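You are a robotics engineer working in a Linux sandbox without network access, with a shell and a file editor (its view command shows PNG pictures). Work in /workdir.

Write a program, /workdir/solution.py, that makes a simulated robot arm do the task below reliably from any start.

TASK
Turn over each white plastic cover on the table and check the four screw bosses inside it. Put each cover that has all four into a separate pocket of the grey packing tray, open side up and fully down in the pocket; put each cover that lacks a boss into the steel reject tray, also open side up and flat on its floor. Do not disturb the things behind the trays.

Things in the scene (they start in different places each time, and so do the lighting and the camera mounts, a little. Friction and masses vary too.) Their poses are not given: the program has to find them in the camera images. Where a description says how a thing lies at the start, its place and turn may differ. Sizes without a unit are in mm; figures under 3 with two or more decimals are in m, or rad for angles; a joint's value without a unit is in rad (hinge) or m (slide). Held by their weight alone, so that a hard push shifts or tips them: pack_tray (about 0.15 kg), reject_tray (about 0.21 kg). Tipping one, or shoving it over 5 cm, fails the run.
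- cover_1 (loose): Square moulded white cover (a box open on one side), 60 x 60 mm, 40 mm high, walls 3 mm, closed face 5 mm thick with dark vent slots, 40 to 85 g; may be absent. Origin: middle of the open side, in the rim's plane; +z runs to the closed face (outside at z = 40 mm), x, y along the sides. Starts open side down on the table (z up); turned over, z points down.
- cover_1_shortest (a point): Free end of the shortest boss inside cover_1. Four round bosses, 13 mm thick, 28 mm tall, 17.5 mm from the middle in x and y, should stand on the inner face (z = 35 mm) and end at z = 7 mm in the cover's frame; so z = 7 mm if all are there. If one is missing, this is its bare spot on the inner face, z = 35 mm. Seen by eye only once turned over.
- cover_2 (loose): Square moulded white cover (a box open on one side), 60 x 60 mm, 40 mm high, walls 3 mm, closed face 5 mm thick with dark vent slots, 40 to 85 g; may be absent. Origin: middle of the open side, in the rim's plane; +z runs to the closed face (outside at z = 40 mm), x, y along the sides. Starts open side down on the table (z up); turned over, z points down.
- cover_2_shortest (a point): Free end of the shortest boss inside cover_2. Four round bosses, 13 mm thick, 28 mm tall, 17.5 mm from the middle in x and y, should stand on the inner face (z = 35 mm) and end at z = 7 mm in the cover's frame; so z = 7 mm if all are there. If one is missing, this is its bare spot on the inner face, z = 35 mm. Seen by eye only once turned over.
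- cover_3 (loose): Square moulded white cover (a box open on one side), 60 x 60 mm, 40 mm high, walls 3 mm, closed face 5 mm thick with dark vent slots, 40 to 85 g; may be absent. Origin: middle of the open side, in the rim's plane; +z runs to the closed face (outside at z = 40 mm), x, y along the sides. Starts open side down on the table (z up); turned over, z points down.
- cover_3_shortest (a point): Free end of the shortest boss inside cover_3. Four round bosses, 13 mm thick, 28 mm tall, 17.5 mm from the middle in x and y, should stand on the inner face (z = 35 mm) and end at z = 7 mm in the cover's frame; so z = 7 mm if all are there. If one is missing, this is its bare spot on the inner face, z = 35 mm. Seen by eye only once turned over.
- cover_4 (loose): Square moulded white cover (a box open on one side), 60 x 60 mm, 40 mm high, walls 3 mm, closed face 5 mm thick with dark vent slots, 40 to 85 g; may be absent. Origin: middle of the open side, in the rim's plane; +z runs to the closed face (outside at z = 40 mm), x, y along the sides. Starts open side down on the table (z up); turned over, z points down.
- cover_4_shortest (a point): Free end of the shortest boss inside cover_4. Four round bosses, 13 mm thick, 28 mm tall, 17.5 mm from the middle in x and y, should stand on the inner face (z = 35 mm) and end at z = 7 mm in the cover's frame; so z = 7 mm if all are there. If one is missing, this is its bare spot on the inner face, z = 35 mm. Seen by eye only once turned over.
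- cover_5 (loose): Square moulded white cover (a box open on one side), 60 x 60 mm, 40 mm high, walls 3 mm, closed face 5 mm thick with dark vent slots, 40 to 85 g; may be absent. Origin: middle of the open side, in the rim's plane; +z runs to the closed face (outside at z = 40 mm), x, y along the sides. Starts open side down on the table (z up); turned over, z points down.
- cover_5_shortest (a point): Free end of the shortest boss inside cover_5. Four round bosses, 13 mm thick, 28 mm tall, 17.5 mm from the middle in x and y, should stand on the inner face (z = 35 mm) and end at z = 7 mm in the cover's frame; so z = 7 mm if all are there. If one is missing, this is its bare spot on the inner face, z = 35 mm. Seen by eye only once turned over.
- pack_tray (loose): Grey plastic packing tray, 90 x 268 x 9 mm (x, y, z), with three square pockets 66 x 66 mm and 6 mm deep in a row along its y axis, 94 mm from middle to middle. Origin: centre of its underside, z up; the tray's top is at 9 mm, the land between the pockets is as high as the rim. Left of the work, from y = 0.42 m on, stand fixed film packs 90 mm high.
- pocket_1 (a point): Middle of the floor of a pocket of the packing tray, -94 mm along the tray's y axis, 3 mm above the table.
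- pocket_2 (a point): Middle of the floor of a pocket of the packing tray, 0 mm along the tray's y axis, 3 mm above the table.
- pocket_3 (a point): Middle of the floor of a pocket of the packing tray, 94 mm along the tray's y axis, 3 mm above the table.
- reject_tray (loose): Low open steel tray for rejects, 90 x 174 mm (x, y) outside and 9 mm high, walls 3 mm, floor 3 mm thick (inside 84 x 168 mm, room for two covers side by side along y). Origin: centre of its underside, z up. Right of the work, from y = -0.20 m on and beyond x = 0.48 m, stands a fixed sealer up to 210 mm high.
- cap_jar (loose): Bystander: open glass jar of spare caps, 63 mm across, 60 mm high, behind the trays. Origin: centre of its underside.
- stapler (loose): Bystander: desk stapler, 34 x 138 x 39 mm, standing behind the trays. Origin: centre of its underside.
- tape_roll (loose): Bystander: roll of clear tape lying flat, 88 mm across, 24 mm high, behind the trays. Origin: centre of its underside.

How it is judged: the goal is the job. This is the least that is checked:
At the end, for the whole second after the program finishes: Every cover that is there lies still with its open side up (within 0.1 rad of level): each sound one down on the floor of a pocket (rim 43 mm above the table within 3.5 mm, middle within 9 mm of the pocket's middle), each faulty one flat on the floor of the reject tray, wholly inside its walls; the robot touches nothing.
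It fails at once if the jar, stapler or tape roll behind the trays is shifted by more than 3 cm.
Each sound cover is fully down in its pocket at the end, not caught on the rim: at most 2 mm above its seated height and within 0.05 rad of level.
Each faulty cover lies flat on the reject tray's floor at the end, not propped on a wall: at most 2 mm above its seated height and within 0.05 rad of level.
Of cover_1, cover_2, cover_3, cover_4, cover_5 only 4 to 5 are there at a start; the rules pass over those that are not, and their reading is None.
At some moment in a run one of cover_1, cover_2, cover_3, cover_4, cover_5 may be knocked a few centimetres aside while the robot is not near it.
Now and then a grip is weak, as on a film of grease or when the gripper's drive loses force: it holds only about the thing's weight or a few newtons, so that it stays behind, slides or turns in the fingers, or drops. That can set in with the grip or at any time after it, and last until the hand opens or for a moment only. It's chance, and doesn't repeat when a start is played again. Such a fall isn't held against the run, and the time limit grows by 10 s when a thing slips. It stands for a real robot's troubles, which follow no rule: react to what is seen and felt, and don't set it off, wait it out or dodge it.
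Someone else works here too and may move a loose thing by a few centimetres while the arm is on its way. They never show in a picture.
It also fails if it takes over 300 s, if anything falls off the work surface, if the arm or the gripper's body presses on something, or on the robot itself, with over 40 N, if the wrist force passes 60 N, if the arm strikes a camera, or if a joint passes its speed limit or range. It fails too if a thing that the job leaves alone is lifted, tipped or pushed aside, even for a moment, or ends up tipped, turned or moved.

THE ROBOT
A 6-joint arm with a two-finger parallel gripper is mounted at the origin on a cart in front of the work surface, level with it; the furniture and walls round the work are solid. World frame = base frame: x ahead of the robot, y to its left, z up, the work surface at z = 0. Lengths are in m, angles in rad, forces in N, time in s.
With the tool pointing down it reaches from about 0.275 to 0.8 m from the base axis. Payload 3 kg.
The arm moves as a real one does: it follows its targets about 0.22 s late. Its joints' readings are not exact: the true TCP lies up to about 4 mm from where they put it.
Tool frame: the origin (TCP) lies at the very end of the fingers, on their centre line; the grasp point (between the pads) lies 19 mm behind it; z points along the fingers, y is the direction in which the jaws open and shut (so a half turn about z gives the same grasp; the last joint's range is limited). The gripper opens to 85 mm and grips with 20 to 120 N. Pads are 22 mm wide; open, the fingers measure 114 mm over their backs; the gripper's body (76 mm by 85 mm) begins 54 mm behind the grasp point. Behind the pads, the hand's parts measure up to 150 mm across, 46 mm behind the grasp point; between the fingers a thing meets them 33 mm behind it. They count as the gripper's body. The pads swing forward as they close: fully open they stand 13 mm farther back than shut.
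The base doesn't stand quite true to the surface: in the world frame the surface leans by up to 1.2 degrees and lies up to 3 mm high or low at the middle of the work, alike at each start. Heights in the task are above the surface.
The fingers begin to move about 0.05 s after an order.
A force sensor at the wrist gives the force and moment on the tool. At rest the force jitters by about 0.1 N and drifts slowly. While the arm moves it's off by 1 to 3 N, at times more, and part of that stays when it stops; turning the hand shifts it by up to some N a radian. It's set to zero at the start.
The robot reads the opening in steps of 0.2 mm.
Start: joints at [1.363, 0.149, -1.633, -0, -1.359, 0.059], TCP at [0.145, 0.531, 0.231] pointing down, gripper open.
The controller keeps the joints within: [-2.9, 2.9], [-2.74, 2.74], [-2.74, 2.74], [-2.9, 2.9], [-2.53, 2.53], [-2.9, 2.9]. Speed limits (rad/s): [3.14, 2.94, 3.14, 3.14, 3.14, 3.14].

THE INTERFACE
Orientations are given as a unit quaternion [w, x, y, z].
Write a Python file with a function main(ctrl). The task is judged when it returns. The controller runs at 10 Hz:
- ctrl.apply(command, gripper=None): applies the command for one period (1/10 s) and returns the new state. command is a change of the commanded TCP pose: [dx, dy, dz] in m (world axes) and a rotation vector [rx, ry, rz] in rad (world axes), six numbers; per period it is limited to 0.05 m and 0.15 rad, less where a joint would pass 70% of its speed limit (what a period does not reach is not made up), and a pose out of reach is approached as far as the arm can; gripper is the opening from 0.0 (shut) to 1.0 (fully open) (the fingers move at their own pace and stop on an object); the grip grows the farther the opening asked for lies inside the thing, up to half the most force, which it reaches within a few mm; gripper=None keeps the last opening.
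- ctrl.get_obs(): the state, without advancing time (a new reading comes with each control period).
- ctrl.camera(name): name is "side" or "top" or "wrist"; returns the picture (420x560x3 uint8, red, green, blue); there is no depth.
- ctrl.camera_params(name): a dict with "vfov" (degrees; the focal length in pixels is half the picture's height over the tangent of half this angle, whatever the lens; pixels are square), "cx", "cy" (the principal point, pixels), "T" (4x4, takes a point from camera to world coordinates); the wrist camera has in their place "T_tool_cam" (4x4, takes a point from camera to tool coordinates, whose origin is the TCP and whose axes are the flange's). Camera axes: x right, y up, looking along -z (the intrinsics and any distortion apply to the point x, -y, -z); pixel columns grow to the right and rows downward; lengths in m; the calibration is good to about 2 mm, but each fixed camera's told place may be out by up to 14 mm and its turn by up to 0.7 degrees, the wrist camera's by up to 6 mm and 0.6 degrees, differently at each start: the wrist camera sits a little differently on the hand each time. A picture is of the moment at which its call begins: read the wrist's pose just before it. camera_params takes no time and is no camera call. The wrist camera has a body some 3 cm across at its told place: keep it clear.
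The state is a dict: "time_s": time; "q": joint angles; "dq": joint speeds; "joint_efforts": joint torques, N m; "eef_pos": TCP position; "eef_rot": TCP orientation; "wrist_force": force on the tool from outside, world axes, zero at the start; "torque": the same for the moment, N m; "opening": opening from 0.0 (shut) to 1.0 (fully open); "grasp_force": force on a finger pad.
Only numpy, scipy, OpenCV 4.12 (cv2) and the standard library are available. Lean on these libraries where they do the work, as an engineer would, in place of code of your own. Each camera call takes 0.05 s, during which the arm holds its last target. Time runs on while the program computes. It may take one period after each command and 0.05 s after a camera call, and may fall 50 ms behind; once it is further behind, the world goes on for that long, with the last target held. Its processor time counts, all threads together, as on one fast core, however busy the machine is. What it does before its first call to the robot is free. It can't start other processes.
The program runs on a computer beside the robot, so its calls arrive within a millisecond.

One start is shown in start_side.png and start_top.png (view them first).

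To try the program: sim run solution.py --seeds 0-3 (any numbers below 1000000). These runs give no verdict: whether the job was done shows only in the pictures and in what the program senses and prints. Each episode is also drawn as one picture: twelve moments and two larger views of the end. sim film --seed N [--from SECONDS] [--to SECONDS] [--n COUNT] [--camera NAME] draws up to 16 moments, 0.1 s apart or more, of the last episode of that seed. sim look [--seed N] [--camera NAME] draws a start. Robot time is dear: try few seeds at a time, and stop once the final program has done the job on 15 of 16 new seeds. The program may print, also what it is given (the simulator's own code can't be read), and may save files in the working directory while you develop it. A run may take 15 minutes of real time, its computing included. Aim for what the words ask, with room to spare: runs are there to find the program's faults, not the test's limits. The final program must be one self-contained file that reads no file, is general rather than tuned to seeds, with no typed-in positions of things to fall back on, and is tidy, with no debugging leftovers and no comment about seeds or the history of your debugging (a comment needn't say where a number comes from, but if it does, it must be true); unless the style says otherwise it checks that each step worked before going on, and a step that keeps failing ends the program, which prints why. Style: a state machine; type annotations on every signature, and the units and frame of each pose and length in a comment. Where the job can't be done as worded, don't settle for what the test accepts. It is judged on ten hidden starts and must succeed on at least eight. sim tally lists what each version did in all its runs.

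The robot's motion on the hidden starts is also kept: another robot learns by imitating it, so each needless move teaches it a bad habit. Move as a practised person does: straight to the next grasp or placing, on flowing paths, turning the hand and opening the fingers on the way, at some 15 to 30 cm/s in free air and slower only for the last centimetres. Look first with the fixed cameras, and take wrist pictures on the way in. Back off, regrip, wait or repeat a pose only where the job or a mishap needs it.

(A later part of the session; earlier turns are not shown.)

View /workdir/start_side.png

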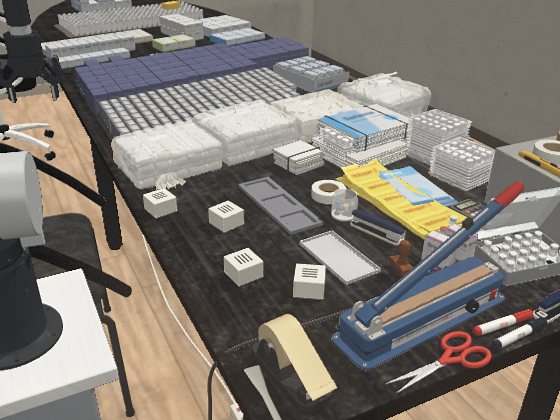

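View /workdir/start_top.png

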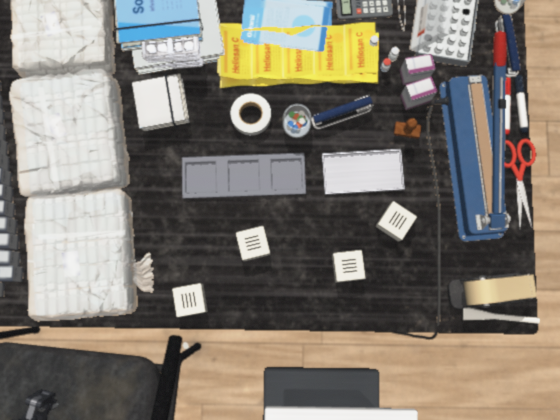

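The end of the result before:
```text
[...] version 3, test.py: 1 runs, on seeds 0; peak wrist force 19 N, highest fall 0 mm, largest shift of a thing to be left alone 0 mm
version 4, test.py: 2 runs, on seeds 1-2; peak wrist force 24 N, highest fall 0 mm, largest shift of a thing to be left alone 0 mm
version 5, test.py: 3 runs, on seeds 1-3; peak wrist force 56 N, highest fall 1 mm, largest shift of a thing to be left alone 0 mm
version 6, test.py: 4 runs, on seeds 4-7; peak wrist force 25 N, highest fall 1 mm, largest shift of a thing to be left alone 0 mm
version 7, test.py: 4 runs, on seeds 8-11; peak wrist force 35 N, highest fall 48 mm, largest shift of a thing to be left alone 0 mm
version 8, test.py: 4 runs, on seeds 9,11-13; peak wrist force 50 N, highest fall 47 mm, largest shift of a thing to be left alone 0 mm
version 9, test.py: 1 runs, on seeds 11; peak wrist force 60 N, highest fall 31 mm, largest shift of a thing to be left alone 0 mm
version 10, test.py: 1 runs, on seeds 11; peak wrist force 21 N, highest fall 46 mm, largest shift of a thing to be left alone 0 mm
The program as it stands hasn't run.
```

```bash
cd /workdir && sed -n 75,400p dev/b_vis.py; ls pics | tail -20
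```

View /workdir/pics/film_22_11.png

```text
        pixels = self.project(points)
        inside = ((pixels > 4) & (pixels < np.array(self.grey.shape[::-1]) - 5)).all(axis=1)
        to_box = np.linalg.inv(np.array([pose for pose, _ in self.blockers]))
        halves = np.array([half for _, half in self.blockers])[:, None]
        eye = transform(to_box, self.pose[None, :3, 3])
        rays = transform(to_box, points) - eye + 1e-12
        near, far = (-halves - eye) / rays, (halves - eye) / rays
        enter, leave = np.minimum(near, far).max(axis=2), np.maximum(near, far).min(axis=2)
        return inside & ~((enter < leave) & (enter > 0) & (enter < 1)).any(axis=0)


@dataclass
class Fit:
    """A thing matched to a picture."""
    pose: Pose          # table frame
    information: Array  # 6 x 6, on a twist (m, rad) of that pose
    shown: float = 0.0    # share of the outline that is in view
    support: float = 0.0  # share of the outline and screw holes in view that is found where it should be
    hollow: float = 0.0   # share of the outline in view that has the dark table inside it
    holes: int = 0        # screw holes found where they should be
    stray_holes: int = 0  # and those found a little off
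    sigma: Array | None = None  # of the prior, for a fit made afresh


def is_cover(half: Array) -> bool:
    """Whether these half sizes (m) are a cover's."""
    return bool(half[1] == COVER_HALF[1])


def looks_inside(view: View, pose: Pose) -> bool:
    """Whether the camera looks into a cover (table frame) squarely and closely enough to see its bosses."""
    eye = view.eye_in(pose)
    return bool(np.abs(eye[:2]).max() < -eye[2] and view.scale_at(pose) > 700)


def outline(view: View, half: Array, pose: Pose, per_edge: int) -> tuple[Array, Array]:
    """Points along a box's silhouette, and unit tangents that run one way round it (m, table frame).

    For a cover that is looked into, it is the rim: the foot is mostly lost in a pocket or its shadow.
    """
    eye, points, tangents = view.eye_in(pose), [], []
    if is_cover(half) and looks_inside(view, pose):
        eye = eye * [0, 0, 1]
    for a, (sb, sc) in itertools.product(range(3 if is_cover(half) else 2), SQUARE):
        b, c = (a + 1) % 3, (a + 2) % 3
        front_b, front_c = sb * eye[b] > half[b], sc * eye[c] > half[c]
        if front_b != front_c:
            edge, tangent = np.zeros((2, per_edge, 3))
            edge[:, a] = (half[a] - 0.004) * (np.arange(per_edge) * 2 / (per_edge - 1) - 1)
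            edge[:, b], edge[:, c] = sb * half[b], sc * half[c]
            tangent[:, a] = sb * sc * (1 if front_b else -1)
            points.append(edge)
            tangents.append(tangent)
    return transform(pose, np.concatenate(points)), np.concatenate(tangents) @ pose[:3, :3].T


def outward(view: View, points: Array, tangents: Array) -> Array:
    """Outward image normals of an outline (m, table frame)."""
    along = view.project(points + 1e-3 * tangents) - view.project(points)
    return along[:, ::-1] * [-1, 1] / (np.linalg.norm(along, axis=1, keepdims=True) + 1e-9)


def find_edges(view: View, pixels: Array, normals: Array, reach: float, kind: str) -> Array:
    """Offset (pixels) along each normal to the best step in brightness; NaN if none is in reach.

    A "tray" edge steps down, best to something dark; a "cover" edge may also step up between two bright
    areas; a "crease" steps either way, and is best near where it is expected.
    """
    if not len(pixels):
        return np.zeros(0)
    steps = np.arange(-np.ceil(reach) - 3, np.ceil(reach) + 3.1, 0.5)
    profile = view.sample(pixels[:, None] + steps[:, None] * normals[:, None])
    fall, outside, offsets = profile[:, 4:-8] - profile[:, 8:-4], profile[:, 12:], steps[6:-6]
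    if kind == "crease":
        fall = np.abs(fall)
        merit, least, bias = np.minimum(fall, 30) * np.exp(-(offsets / reach) ** 2), 6, 0.0
    else:
        fall = np.where((profile[:, :-12] > DARK) & (kind == "cover"), np.abs(fall), fall)
        merit, least, bias = fall / (outside + 10) ** 2, 10, EDGE_BIAS
    peak = (fall[:, 1:-1] >= fall[:, :-2]) & (fall[:, 1:-1] > fall[:, 2:]) & (fall[:, 1:-1] > least)
    score = np.nan_to_num(peak * merit[:, 1:-1])
    rows, best = np.arange(len(pixels)), score.argmax(axis=1) + 1
    before, at, after = (fall[rows, best + k] for k in (-1, 0, 1))
    found = offsets[best] + 0.25 * (before - after) / np.minimum(before - 2 * at + after, -1e-6)
    return np.where(score.max(axis=1) > 0, found + bias, np.nan)


def creases_in_view(view: View, pose: Pose) -> tuple[Array, Array]:
    """Visible points and tangents (m, table frame) where a cover's walls meet its inner face."""
    eye = view.eye_in(pose)
    if not looks_inside(view, pose):
        return np.zeros((2, 0, 3))
    depths = np.r_[-COVER_HALF[2], np.linspace(BOSS_ENDS[0, 2], 0.008, 4)]
    sight = CREASES[:, None] + (eye - CREASES)[:, None] * ((depths - CREASES[0, 2]) / (eye[2] - CREASES[0, 2]))[:, None]
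    through_rim = np.abs(sight[:, 0, :2]).max(axis=1) < 0.025
    past_bosses = np.linalg.norm(sight[:, 1:, None, :2] - BOSS_ENDS[:, :2], axis=3).min(axis=(1, 2)) > 0.008
    seen = through_rim & past_bosses & view.shows(transform(pose, CREASES))
    return transform(pose, CREASES[seen]), CREASE_TANGENTS[seen] @ pose[:3, :3].T


def bosses_in_view(view: View, pose: Pose) -> Array:
    """Ends (m, cover frame) of those bosses that the camera would see in a sound cover (table frame)."""
    eye = view.eye_in(pose)
    if not looks_inside(view, pose):
        return BOSS_ENDS[:0]
    at_rim = BOSS_ENDS + (eye - BOSS_ENDS) * (-COVER_HALF[2] - BOSS_ENDS[0, 2]) / (eye[2] - BOSS_ENDS[0, 2])
    return BOSS_ENDS[(np.abs(at_rim[:, :2]).max(axis=1) < 0.024) & view.shows(transform(pose, BOSS_ENDS))]


def find_holes(view: View, pose: Pose, ends: Array) -> Array:
    """Pixels of the screw hole (dark, with white all round) near each boss end (m, cover frame), or NaN."""
    if not len(ends):
        return np.zeros((0, 2))
    pixels = view.project(transform(pose, ends[:, None] + HOLE_PATCH.reshape(-1, 3)))
    grey = np.nan_to_num(view.sample(pixels)).reshape(-1, len(HOLE_PATCH))
    ring = cv2.erode(grey, HOLE_RING)
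    depth = np.where(ring > 0.8 * DARK, 1 - grey / (ring + 1), 0).reshape(len(ends), -1) * HOLE_WINDOW.ravel()
    deepest = depth.max(axis=1, keepdims=True)
    weights = np.maximum(depth - deepest / 2, 0) + 1e-9
    middles = (weights[..., None] * pixels).sum(axis=1) / weights.sum(axis=1, keepdims=True)
    return np.where(deepest > 0.3, middles, np.nan)


def vent_contrast(view: View, pose: Pose) -> float:
    """How strongly the square face of a cover (table frame) nearer the camera shows vents; NaN if hidden.

    It is the depth of the third deepest dark stripe across the face, as a share of the face's brightness.
    """
    eye = view.eye_in(pose)
    face = np.array([0, 0, np.sign(eye[2]) * COVER_HALF[2]])
    lines = transform(pose, face + np.linspace(-0.018, 0.018, 49)[:, None] * np.eye(3)[:2, None])
    facing = (abs(eye[2]) - COVER_HALF[2]) / np.linalg.norm(eye - face)
    if facing < 0.4 or facing * view.scale_at(pose) < 420 or not view.shows(lines[:, ::8].reshape(-1, 3)).all():
        return np.nan
    return max(np.sort(np.r_[0, 0, 0, find_peaks(-line, prominence=0)[1]["prominences"]])[-3] / line.max()
               for line in view.sample(view.project(lines)))


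def fit_thing(view: View, half: Array, prior: Pose, spread: Array, start: Pose, slack: float) -> Fit:
    """Match a box, and what shows inside a cover, to a view from a start that is out by up to slack (m).

    The prior and the start are poses in the table frame; spread is the prior's covariance (m, rad).
    A seventh unknown takes up an even error in the outline, which would otherwise pass for distance.
    """
    cover = is_cover(half)
    points, tangents = outline(view, half, start, 10 if cover else 20)
    shown = view.shows(points)
    if shown.sum() < 12:
        return Fit(start, np.zeros((6, 6)))
    points, tangents = points[shown], tangents[shown]
    creases, crease_tangents = creases_in_view(view, start) if cover else np.zeros((2, 0, 3))
    ends = bosses_in_view(view, start) if cover else BOSS_ENDS[:0]
    model = np.r_[transform(np.linalg.inv(start), np.r_[points, creases]), np.repeat(ends, 2, axis=0)]
    edges, lines = len(points), len(points) + len(creases)
    normals = np.r_[outward(view, np.r_[points, creases], np.r_[tangents, crease_tangents]),
                    np.tile(np.eye(2), (len(ends), 1))]
    trust = np.where(np.arange(len(model)) < lines, 2.0, 8.0)  # per square pixel
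    pose, precision = start, block_diag(np.linalg.inv(spread), 1 / 0.3 ** 2)
    widest = max(2.5, slack * view.scale_at(start))
    for reach in np.geomspace(widest, 2.0, 2 + int(np.log2(widest / 2.5))):
        points = transform(pose, model)
        pixels = view.project(points)
        offsets = np.r_[find_edges(view, pixels[:edges], normals[:edges], reach, "cover" if cover else "tray"),
                        find_edges(view, pixels[edges:lines], normals[edges:lines], reach, "crease"),
                        (find_holes(view, pose, ends) - pixels[lines::2]).ravel()]
        if not cover:  # a tray's side may be as dark as the table, and then its top edge is what shows
            tops = transform(pose, np.c_[model[:, :2], np.full(edges, half[2])])
            top_offsets = find_edges(view, view.project(tops), normals, reach, "tray")
            use = np.nan_to_num(np.abs(top_offsets), nan=np.inf) < np.nan_to_num(np.abs(offsets), nan=np.inf)
            points[use], pixels[use], offsets[use] = tops[use], view.project(tops[use]), top_offsets[use]
        found, offsets = np.isfinite(offsets), np.nan_to_num(offsets)
        slope = ((view.project(points + 1e-5 * np.eye(3)[:, None]) - pixels) * normals).sum(axis=2).T / 1e-5
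        jacobian = np.c_[slope, np.cross(points - pose[:3, 3], slope), np.arange(len(model)) < edges]
        step, pull = np.zeros(7), precision @ np.r_[twist_between(pose, prior), 0]
        for scale in (1.5 * reach, reach, reach / 2, reach / 3):
            weights = trust * found / (1 + ((offsets - jacobian @ step) / scale) ** 2) ** 2
            normal = (jacobian.T * weights) @ jacobian
            step = np.linalg.solve(normal + precision, jacobian.T @ (weights * offsets) + pull)
        pose = nudge(pose, step[:6])
    information = normal[:6, :6] - np.outer(normal[6, :6], normal[6, :6]) / (normal + precision)[6, 6]
    agrees = found & (np.abs(offsets - jacobian @ step) < 1.2)
    holes = int(agrees[lines:].reshape(-1, 2).all(axis=1).sum())
    matched = agrees[:edges].sum() + CREASE_WORTH * agrees[edges:lines].sum() + HOLE_WORTH * holes
    expected = edges + CREASE_WORTH * len(creases) + HOLE_WORTH * max(holes, len(ends) - 1)
    dark_inside = view.sample((pixels[:edges] - 3 * normals[:edges])[None])[0] < (DARK if cover else 0.7 * DARK)
    return Fit(pose, information, shown.mean(), matched / expected, np.mean(dark_inside & ~agrees[:edges]),
               holes, int(found[lines::2].sum()) - holes)


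def sweep(view: View, half: Array, guess: Pose, plane: Array, radius: float, angles: Array,
          taken: list[Array]) -> list[tuple[float, Pose]]:
    """The two best scores and poses among slides (up to the radius, m) and turns (rad) of a guess in a plane.

    The plane's columns are its two axes and its normal. Places next to the taken ones (m) are passed
    over. Everything is in the table frame.
    """
    grid = np.mgrid[-radius:radius + 1e-6:0.004, -radius:radius + 1e-6:0.004].reshape(2, -1).T
    shifts = grid[np.linalg.norm(grid, axis=1) <= radius] @ plane[:, :2].T
    for place in taken:
        shifts = shifts[np.linalg.norm((guess[:3, 3] + shifts - place)[:, :2], axis=1) > 0.042]
    if not len(shifts):
        return []
    gap, ranked, spots = max(2.0, 0.003 * view.scale_at(guess)), [], None
    for angle in angles:
        pose = nudge(guess, np.r_[0, 0, 0, angle * plane[:, 2]])
        points, tangents = outline(view, half, pose, 3 if is_cover(half) else 7)
        pixels, normals = view.project(points + shifts[:, None]), outward(view, points, tangents)
        inner, outer = view.sample(pixels - gap * normals), view.sample(pixels + gap * normals)
        contrast = np.log((inner + 10) / (outer + 10))
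        if is_cover(half):
            contrast = np.where(inner > 0.65 * DARK, np.abs(contrast), -0.2)
        scores = np.nan_to_num(np.clip(contrast, -0.3, 0.5)).mean(axis=1)
        if is_cover(half) and looks_inside(view, pose):
            spots = dark_spots(view, view.scale_at(guess)) if spots is None else spots
            ends = view.project(transform(pose, BOSS_ENDS) + shifts[:, None])
            scores += np.sort(np.nan_to_num(view.sample(ends, spots)), axis=1)[:, 1]
        ranked.append((scores.max(), nudge(pose, np.r_[shifts[scores.argmax()], 0, 0, 0])))
    return sorted(ranked, key=lambda entry: -entry[0])[:2]


def dark_spots(view: View, scale: float) -> Array:
    """An image that is high near dark marks of a screw hole's size on white; scale in pixels per m."""
    kernel = np.ones((2 * int(0.004 * scale) + 1,) * 2)
    around = cv2.morphologyEx(view.grey, cv2.MORPH_CLOSE, kernel)
    depth = np.where(around > DARK, 1 - view.grey / (around + 1), 0).astype(np.float32)
    return cv2.dilate(depth, np.ones((2 * int(0.002 * scale) + 1,) * 2))


def bright_rectangles(view: View, half: Array) -> list[Pose]:
    """Poses (table frame) of bright patches in the work area that match the top of a level box."""
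    smooth = cv2.morphologyEx(view.grey, cv2.MORPH_CLOSE, np.ones((3, 3)))
    poses = []
    for level, kernel in itertools.product((100, 140, 180, 205), (3, 11)):
        mask = cv2.morphologyEx((smooth > level).astype(np.uint8), cv2.MORPH_OPEN, np.ones((kernel, kernel)))
        for contour in cv2.findContours(mask, cv2.RETR_EXTERNAL, cv2.CHAIN_APPROX_SIMPLE)[0]:
            corners = 1000 * view.on_plane(contour[:, 0].astype(float), 2 * half[2])[:, :2].astype(np.float32)
            middle, sides, degrees = cv2.minAreaRect(corners)
            middle, yaw = np.array(middle) / 1000, np.radians(degrees + 90 * (sides[0] > sides[1]))
            if (np.abs(np.sort(sides) / 2000 - half[:2]).max() < 0.006
                    and cv2.contourArea(corners) > 0.82 * sides[0] * sides[1]
                    and all(low < value < high for value, (low, high) in zip(middle, WORK_AREA))
                    and all(np.linalg.norm(middle - pose[:2, 3]) > 0.04 for pose in poses)):
                poses.append(make_pose((*middle, half[2]), (0, 0, wrap(2 * yaw) / 2)))
    return poses


# ---------------------------------------------------------------- estimation

# Standard deviations of a pose: x, y, z (m) and turns about them (rad), in the parent frame.
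FLAT = np.array([0.02, 0.02, 0.0002, 0.002, 0.002, 0.3])
PROPPED = np.array([0.02, 0.02, 0.003, 0.07, 0.07, 0.3])
RELEASED = np.array([0.001, 0.001, 0.0003, 0.003, 0.003, 0.015])
GRIPPED = np.array([0.0015, 0.0004, 0.0015, 0.008, 0.01, 0.008])
SLIPPED = np.array([0.01, 0.001, 0.01, 0.05, 0.2, 0.05])
CREEP = np.array([0.0002, 0.0002, 0, 0, 0, 0.002])         # added before each picture
CREEP_HELD = np.array([0.0003, 0, 0.0003, 0.002, 0.006, 0.002])
CREEP_PROPPED = np.array([0.0004, 0.0004, 0.0006, 0.015, 0.015, 0.004])
PICTURE_NOISE = np.array([0.0004, 0.0004, 0.0005, 0.003, 0.003, 0.003])
END_OVER_END = make_pose(rotvec=(np.pi, 0, 0))
SURPRISE = 30.0  # squared Mahalanobis distance beyond which a thing has moved


@dataclass(eq=False)
class Part:
    """Something whose pose in its parent's frame is estimated; index: its six rows in the filter."""
    pose: Pose
    index: slice


@dataclass(eq=False)
class Thing(Part):
    """A cover or tray. Its parent frame is the table's, or the tool's while it is held."""
    half: Array = field(default_factory=COVER_HALF.copy)  # m
    held: bool = False
    seen_at: float = -1.0  # s, when the wrist camera last found it
    missed: int = 0        # pictures in a row that showed it is not where it should be
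    boss_counts: list[int] = field(default_factory=list)  # one per clear look inside
    askew: bool = False    # found propped up, or disturbed in the fingers
    reaches: int = 0

    @property
    def sound(self) -> bool | None:
        """Whether it has all four bosses; None until the looks inside agree well enough."""
        lead = sum(1 if count == 4 else -1 for count in self.boss_counts)
        return None if abs(lead) < 2 else lead > 0


class World:
    """One Kalman filter over the things' poses and the errors of the joints, base and cameras."""

    def __init__(self, top_pose: Pose, wrist_mount: Pose) -> None:
        """top_pose is in the base frame and wrist_mount in the tool frame, both as told."""
        self.joint_errors = np.zeros(6)  # rad, the filter's first six rows
        self.covariance = np.eye(6) * 0.002 ** 2
        self.parts: list[Part] = []
        self.base = self.add(Part, np.eye(4), np.array([0, 0, 0.002, 0.012, 0.012, 0]))
        lever = self.twist_map(np.eye(4), np.r_[np.mean(WORK_AREA, axis=1), 0], np.zeros(3))
        self.covariance[6:, 6:] = lever @ self.covariance[6:, 6:] @ lever.T
        self.mounts = {"top": self.add(Part, top_pose, np.repeat([0.009, 0.009], 3)),
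                       "wrist": self.add(Part, wrist_mount, np.repeat([0.003, 0.006], 3))}
        self.covers: list[Thing] = []
        self.trays: list[Thing] = []  # the packing tray, then the reject tray

    def add(self, kind: type, pose: Pose, sigma: Array) -> Any:
        """A new Part or Thing at a pose in its parent frame, with standard deviations (m, rad)."""
        size = len(self.covariance)
        self.covariance = np.pad(self.covariance, (0, 6))
        self.parts.append(kind(pose, slice(size, size + 6)))
        self.reset(self.parts[-1], pose, sigma)
        return self.parts[-1]

    def reset(self, part: Part, pose: Pose, sigma: Array) -> None:
        """Forget what was known of a part and start from this pose (parent frame) and sigma (m, rad)."""
        part.pose = pose
        self.covariance[part.index, :] = self.covariance[:, part.index] = 0
        self.covariance[part.index, part.index] = np.diag(sigma ** 2)

    def loosen(self, part: Part, sigma: Array) -> None:
        """Allow for a part's having moved by about sigma (m, rad, parent frame)."""
        self.covariance[part.index, part.index] += np.diag(sigma ** 2)

    @staticmethod
    def twist_map(parent: Pose, pivot: Array, point: Array) -> Array:
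        """Takes a twist about the pivot in the parent's axes to one about the point (m, table frame)."""
        x, y, z = point - pivot
        result = np.zeros((6, 6))
film_20_11.png
film_20_12.png
film_20_13.png
film_21_11.png
film_22_11.png
film_2_1.png
film_3_0.png
film_5_1.png
film_5_2.png
film_8_1.png
film_8_2.png
film_8_3.png
look_1.png
look_2.png
look_3.png
look_4.png
look_5.png
look_6.png
look_7.png
look_8.png
```

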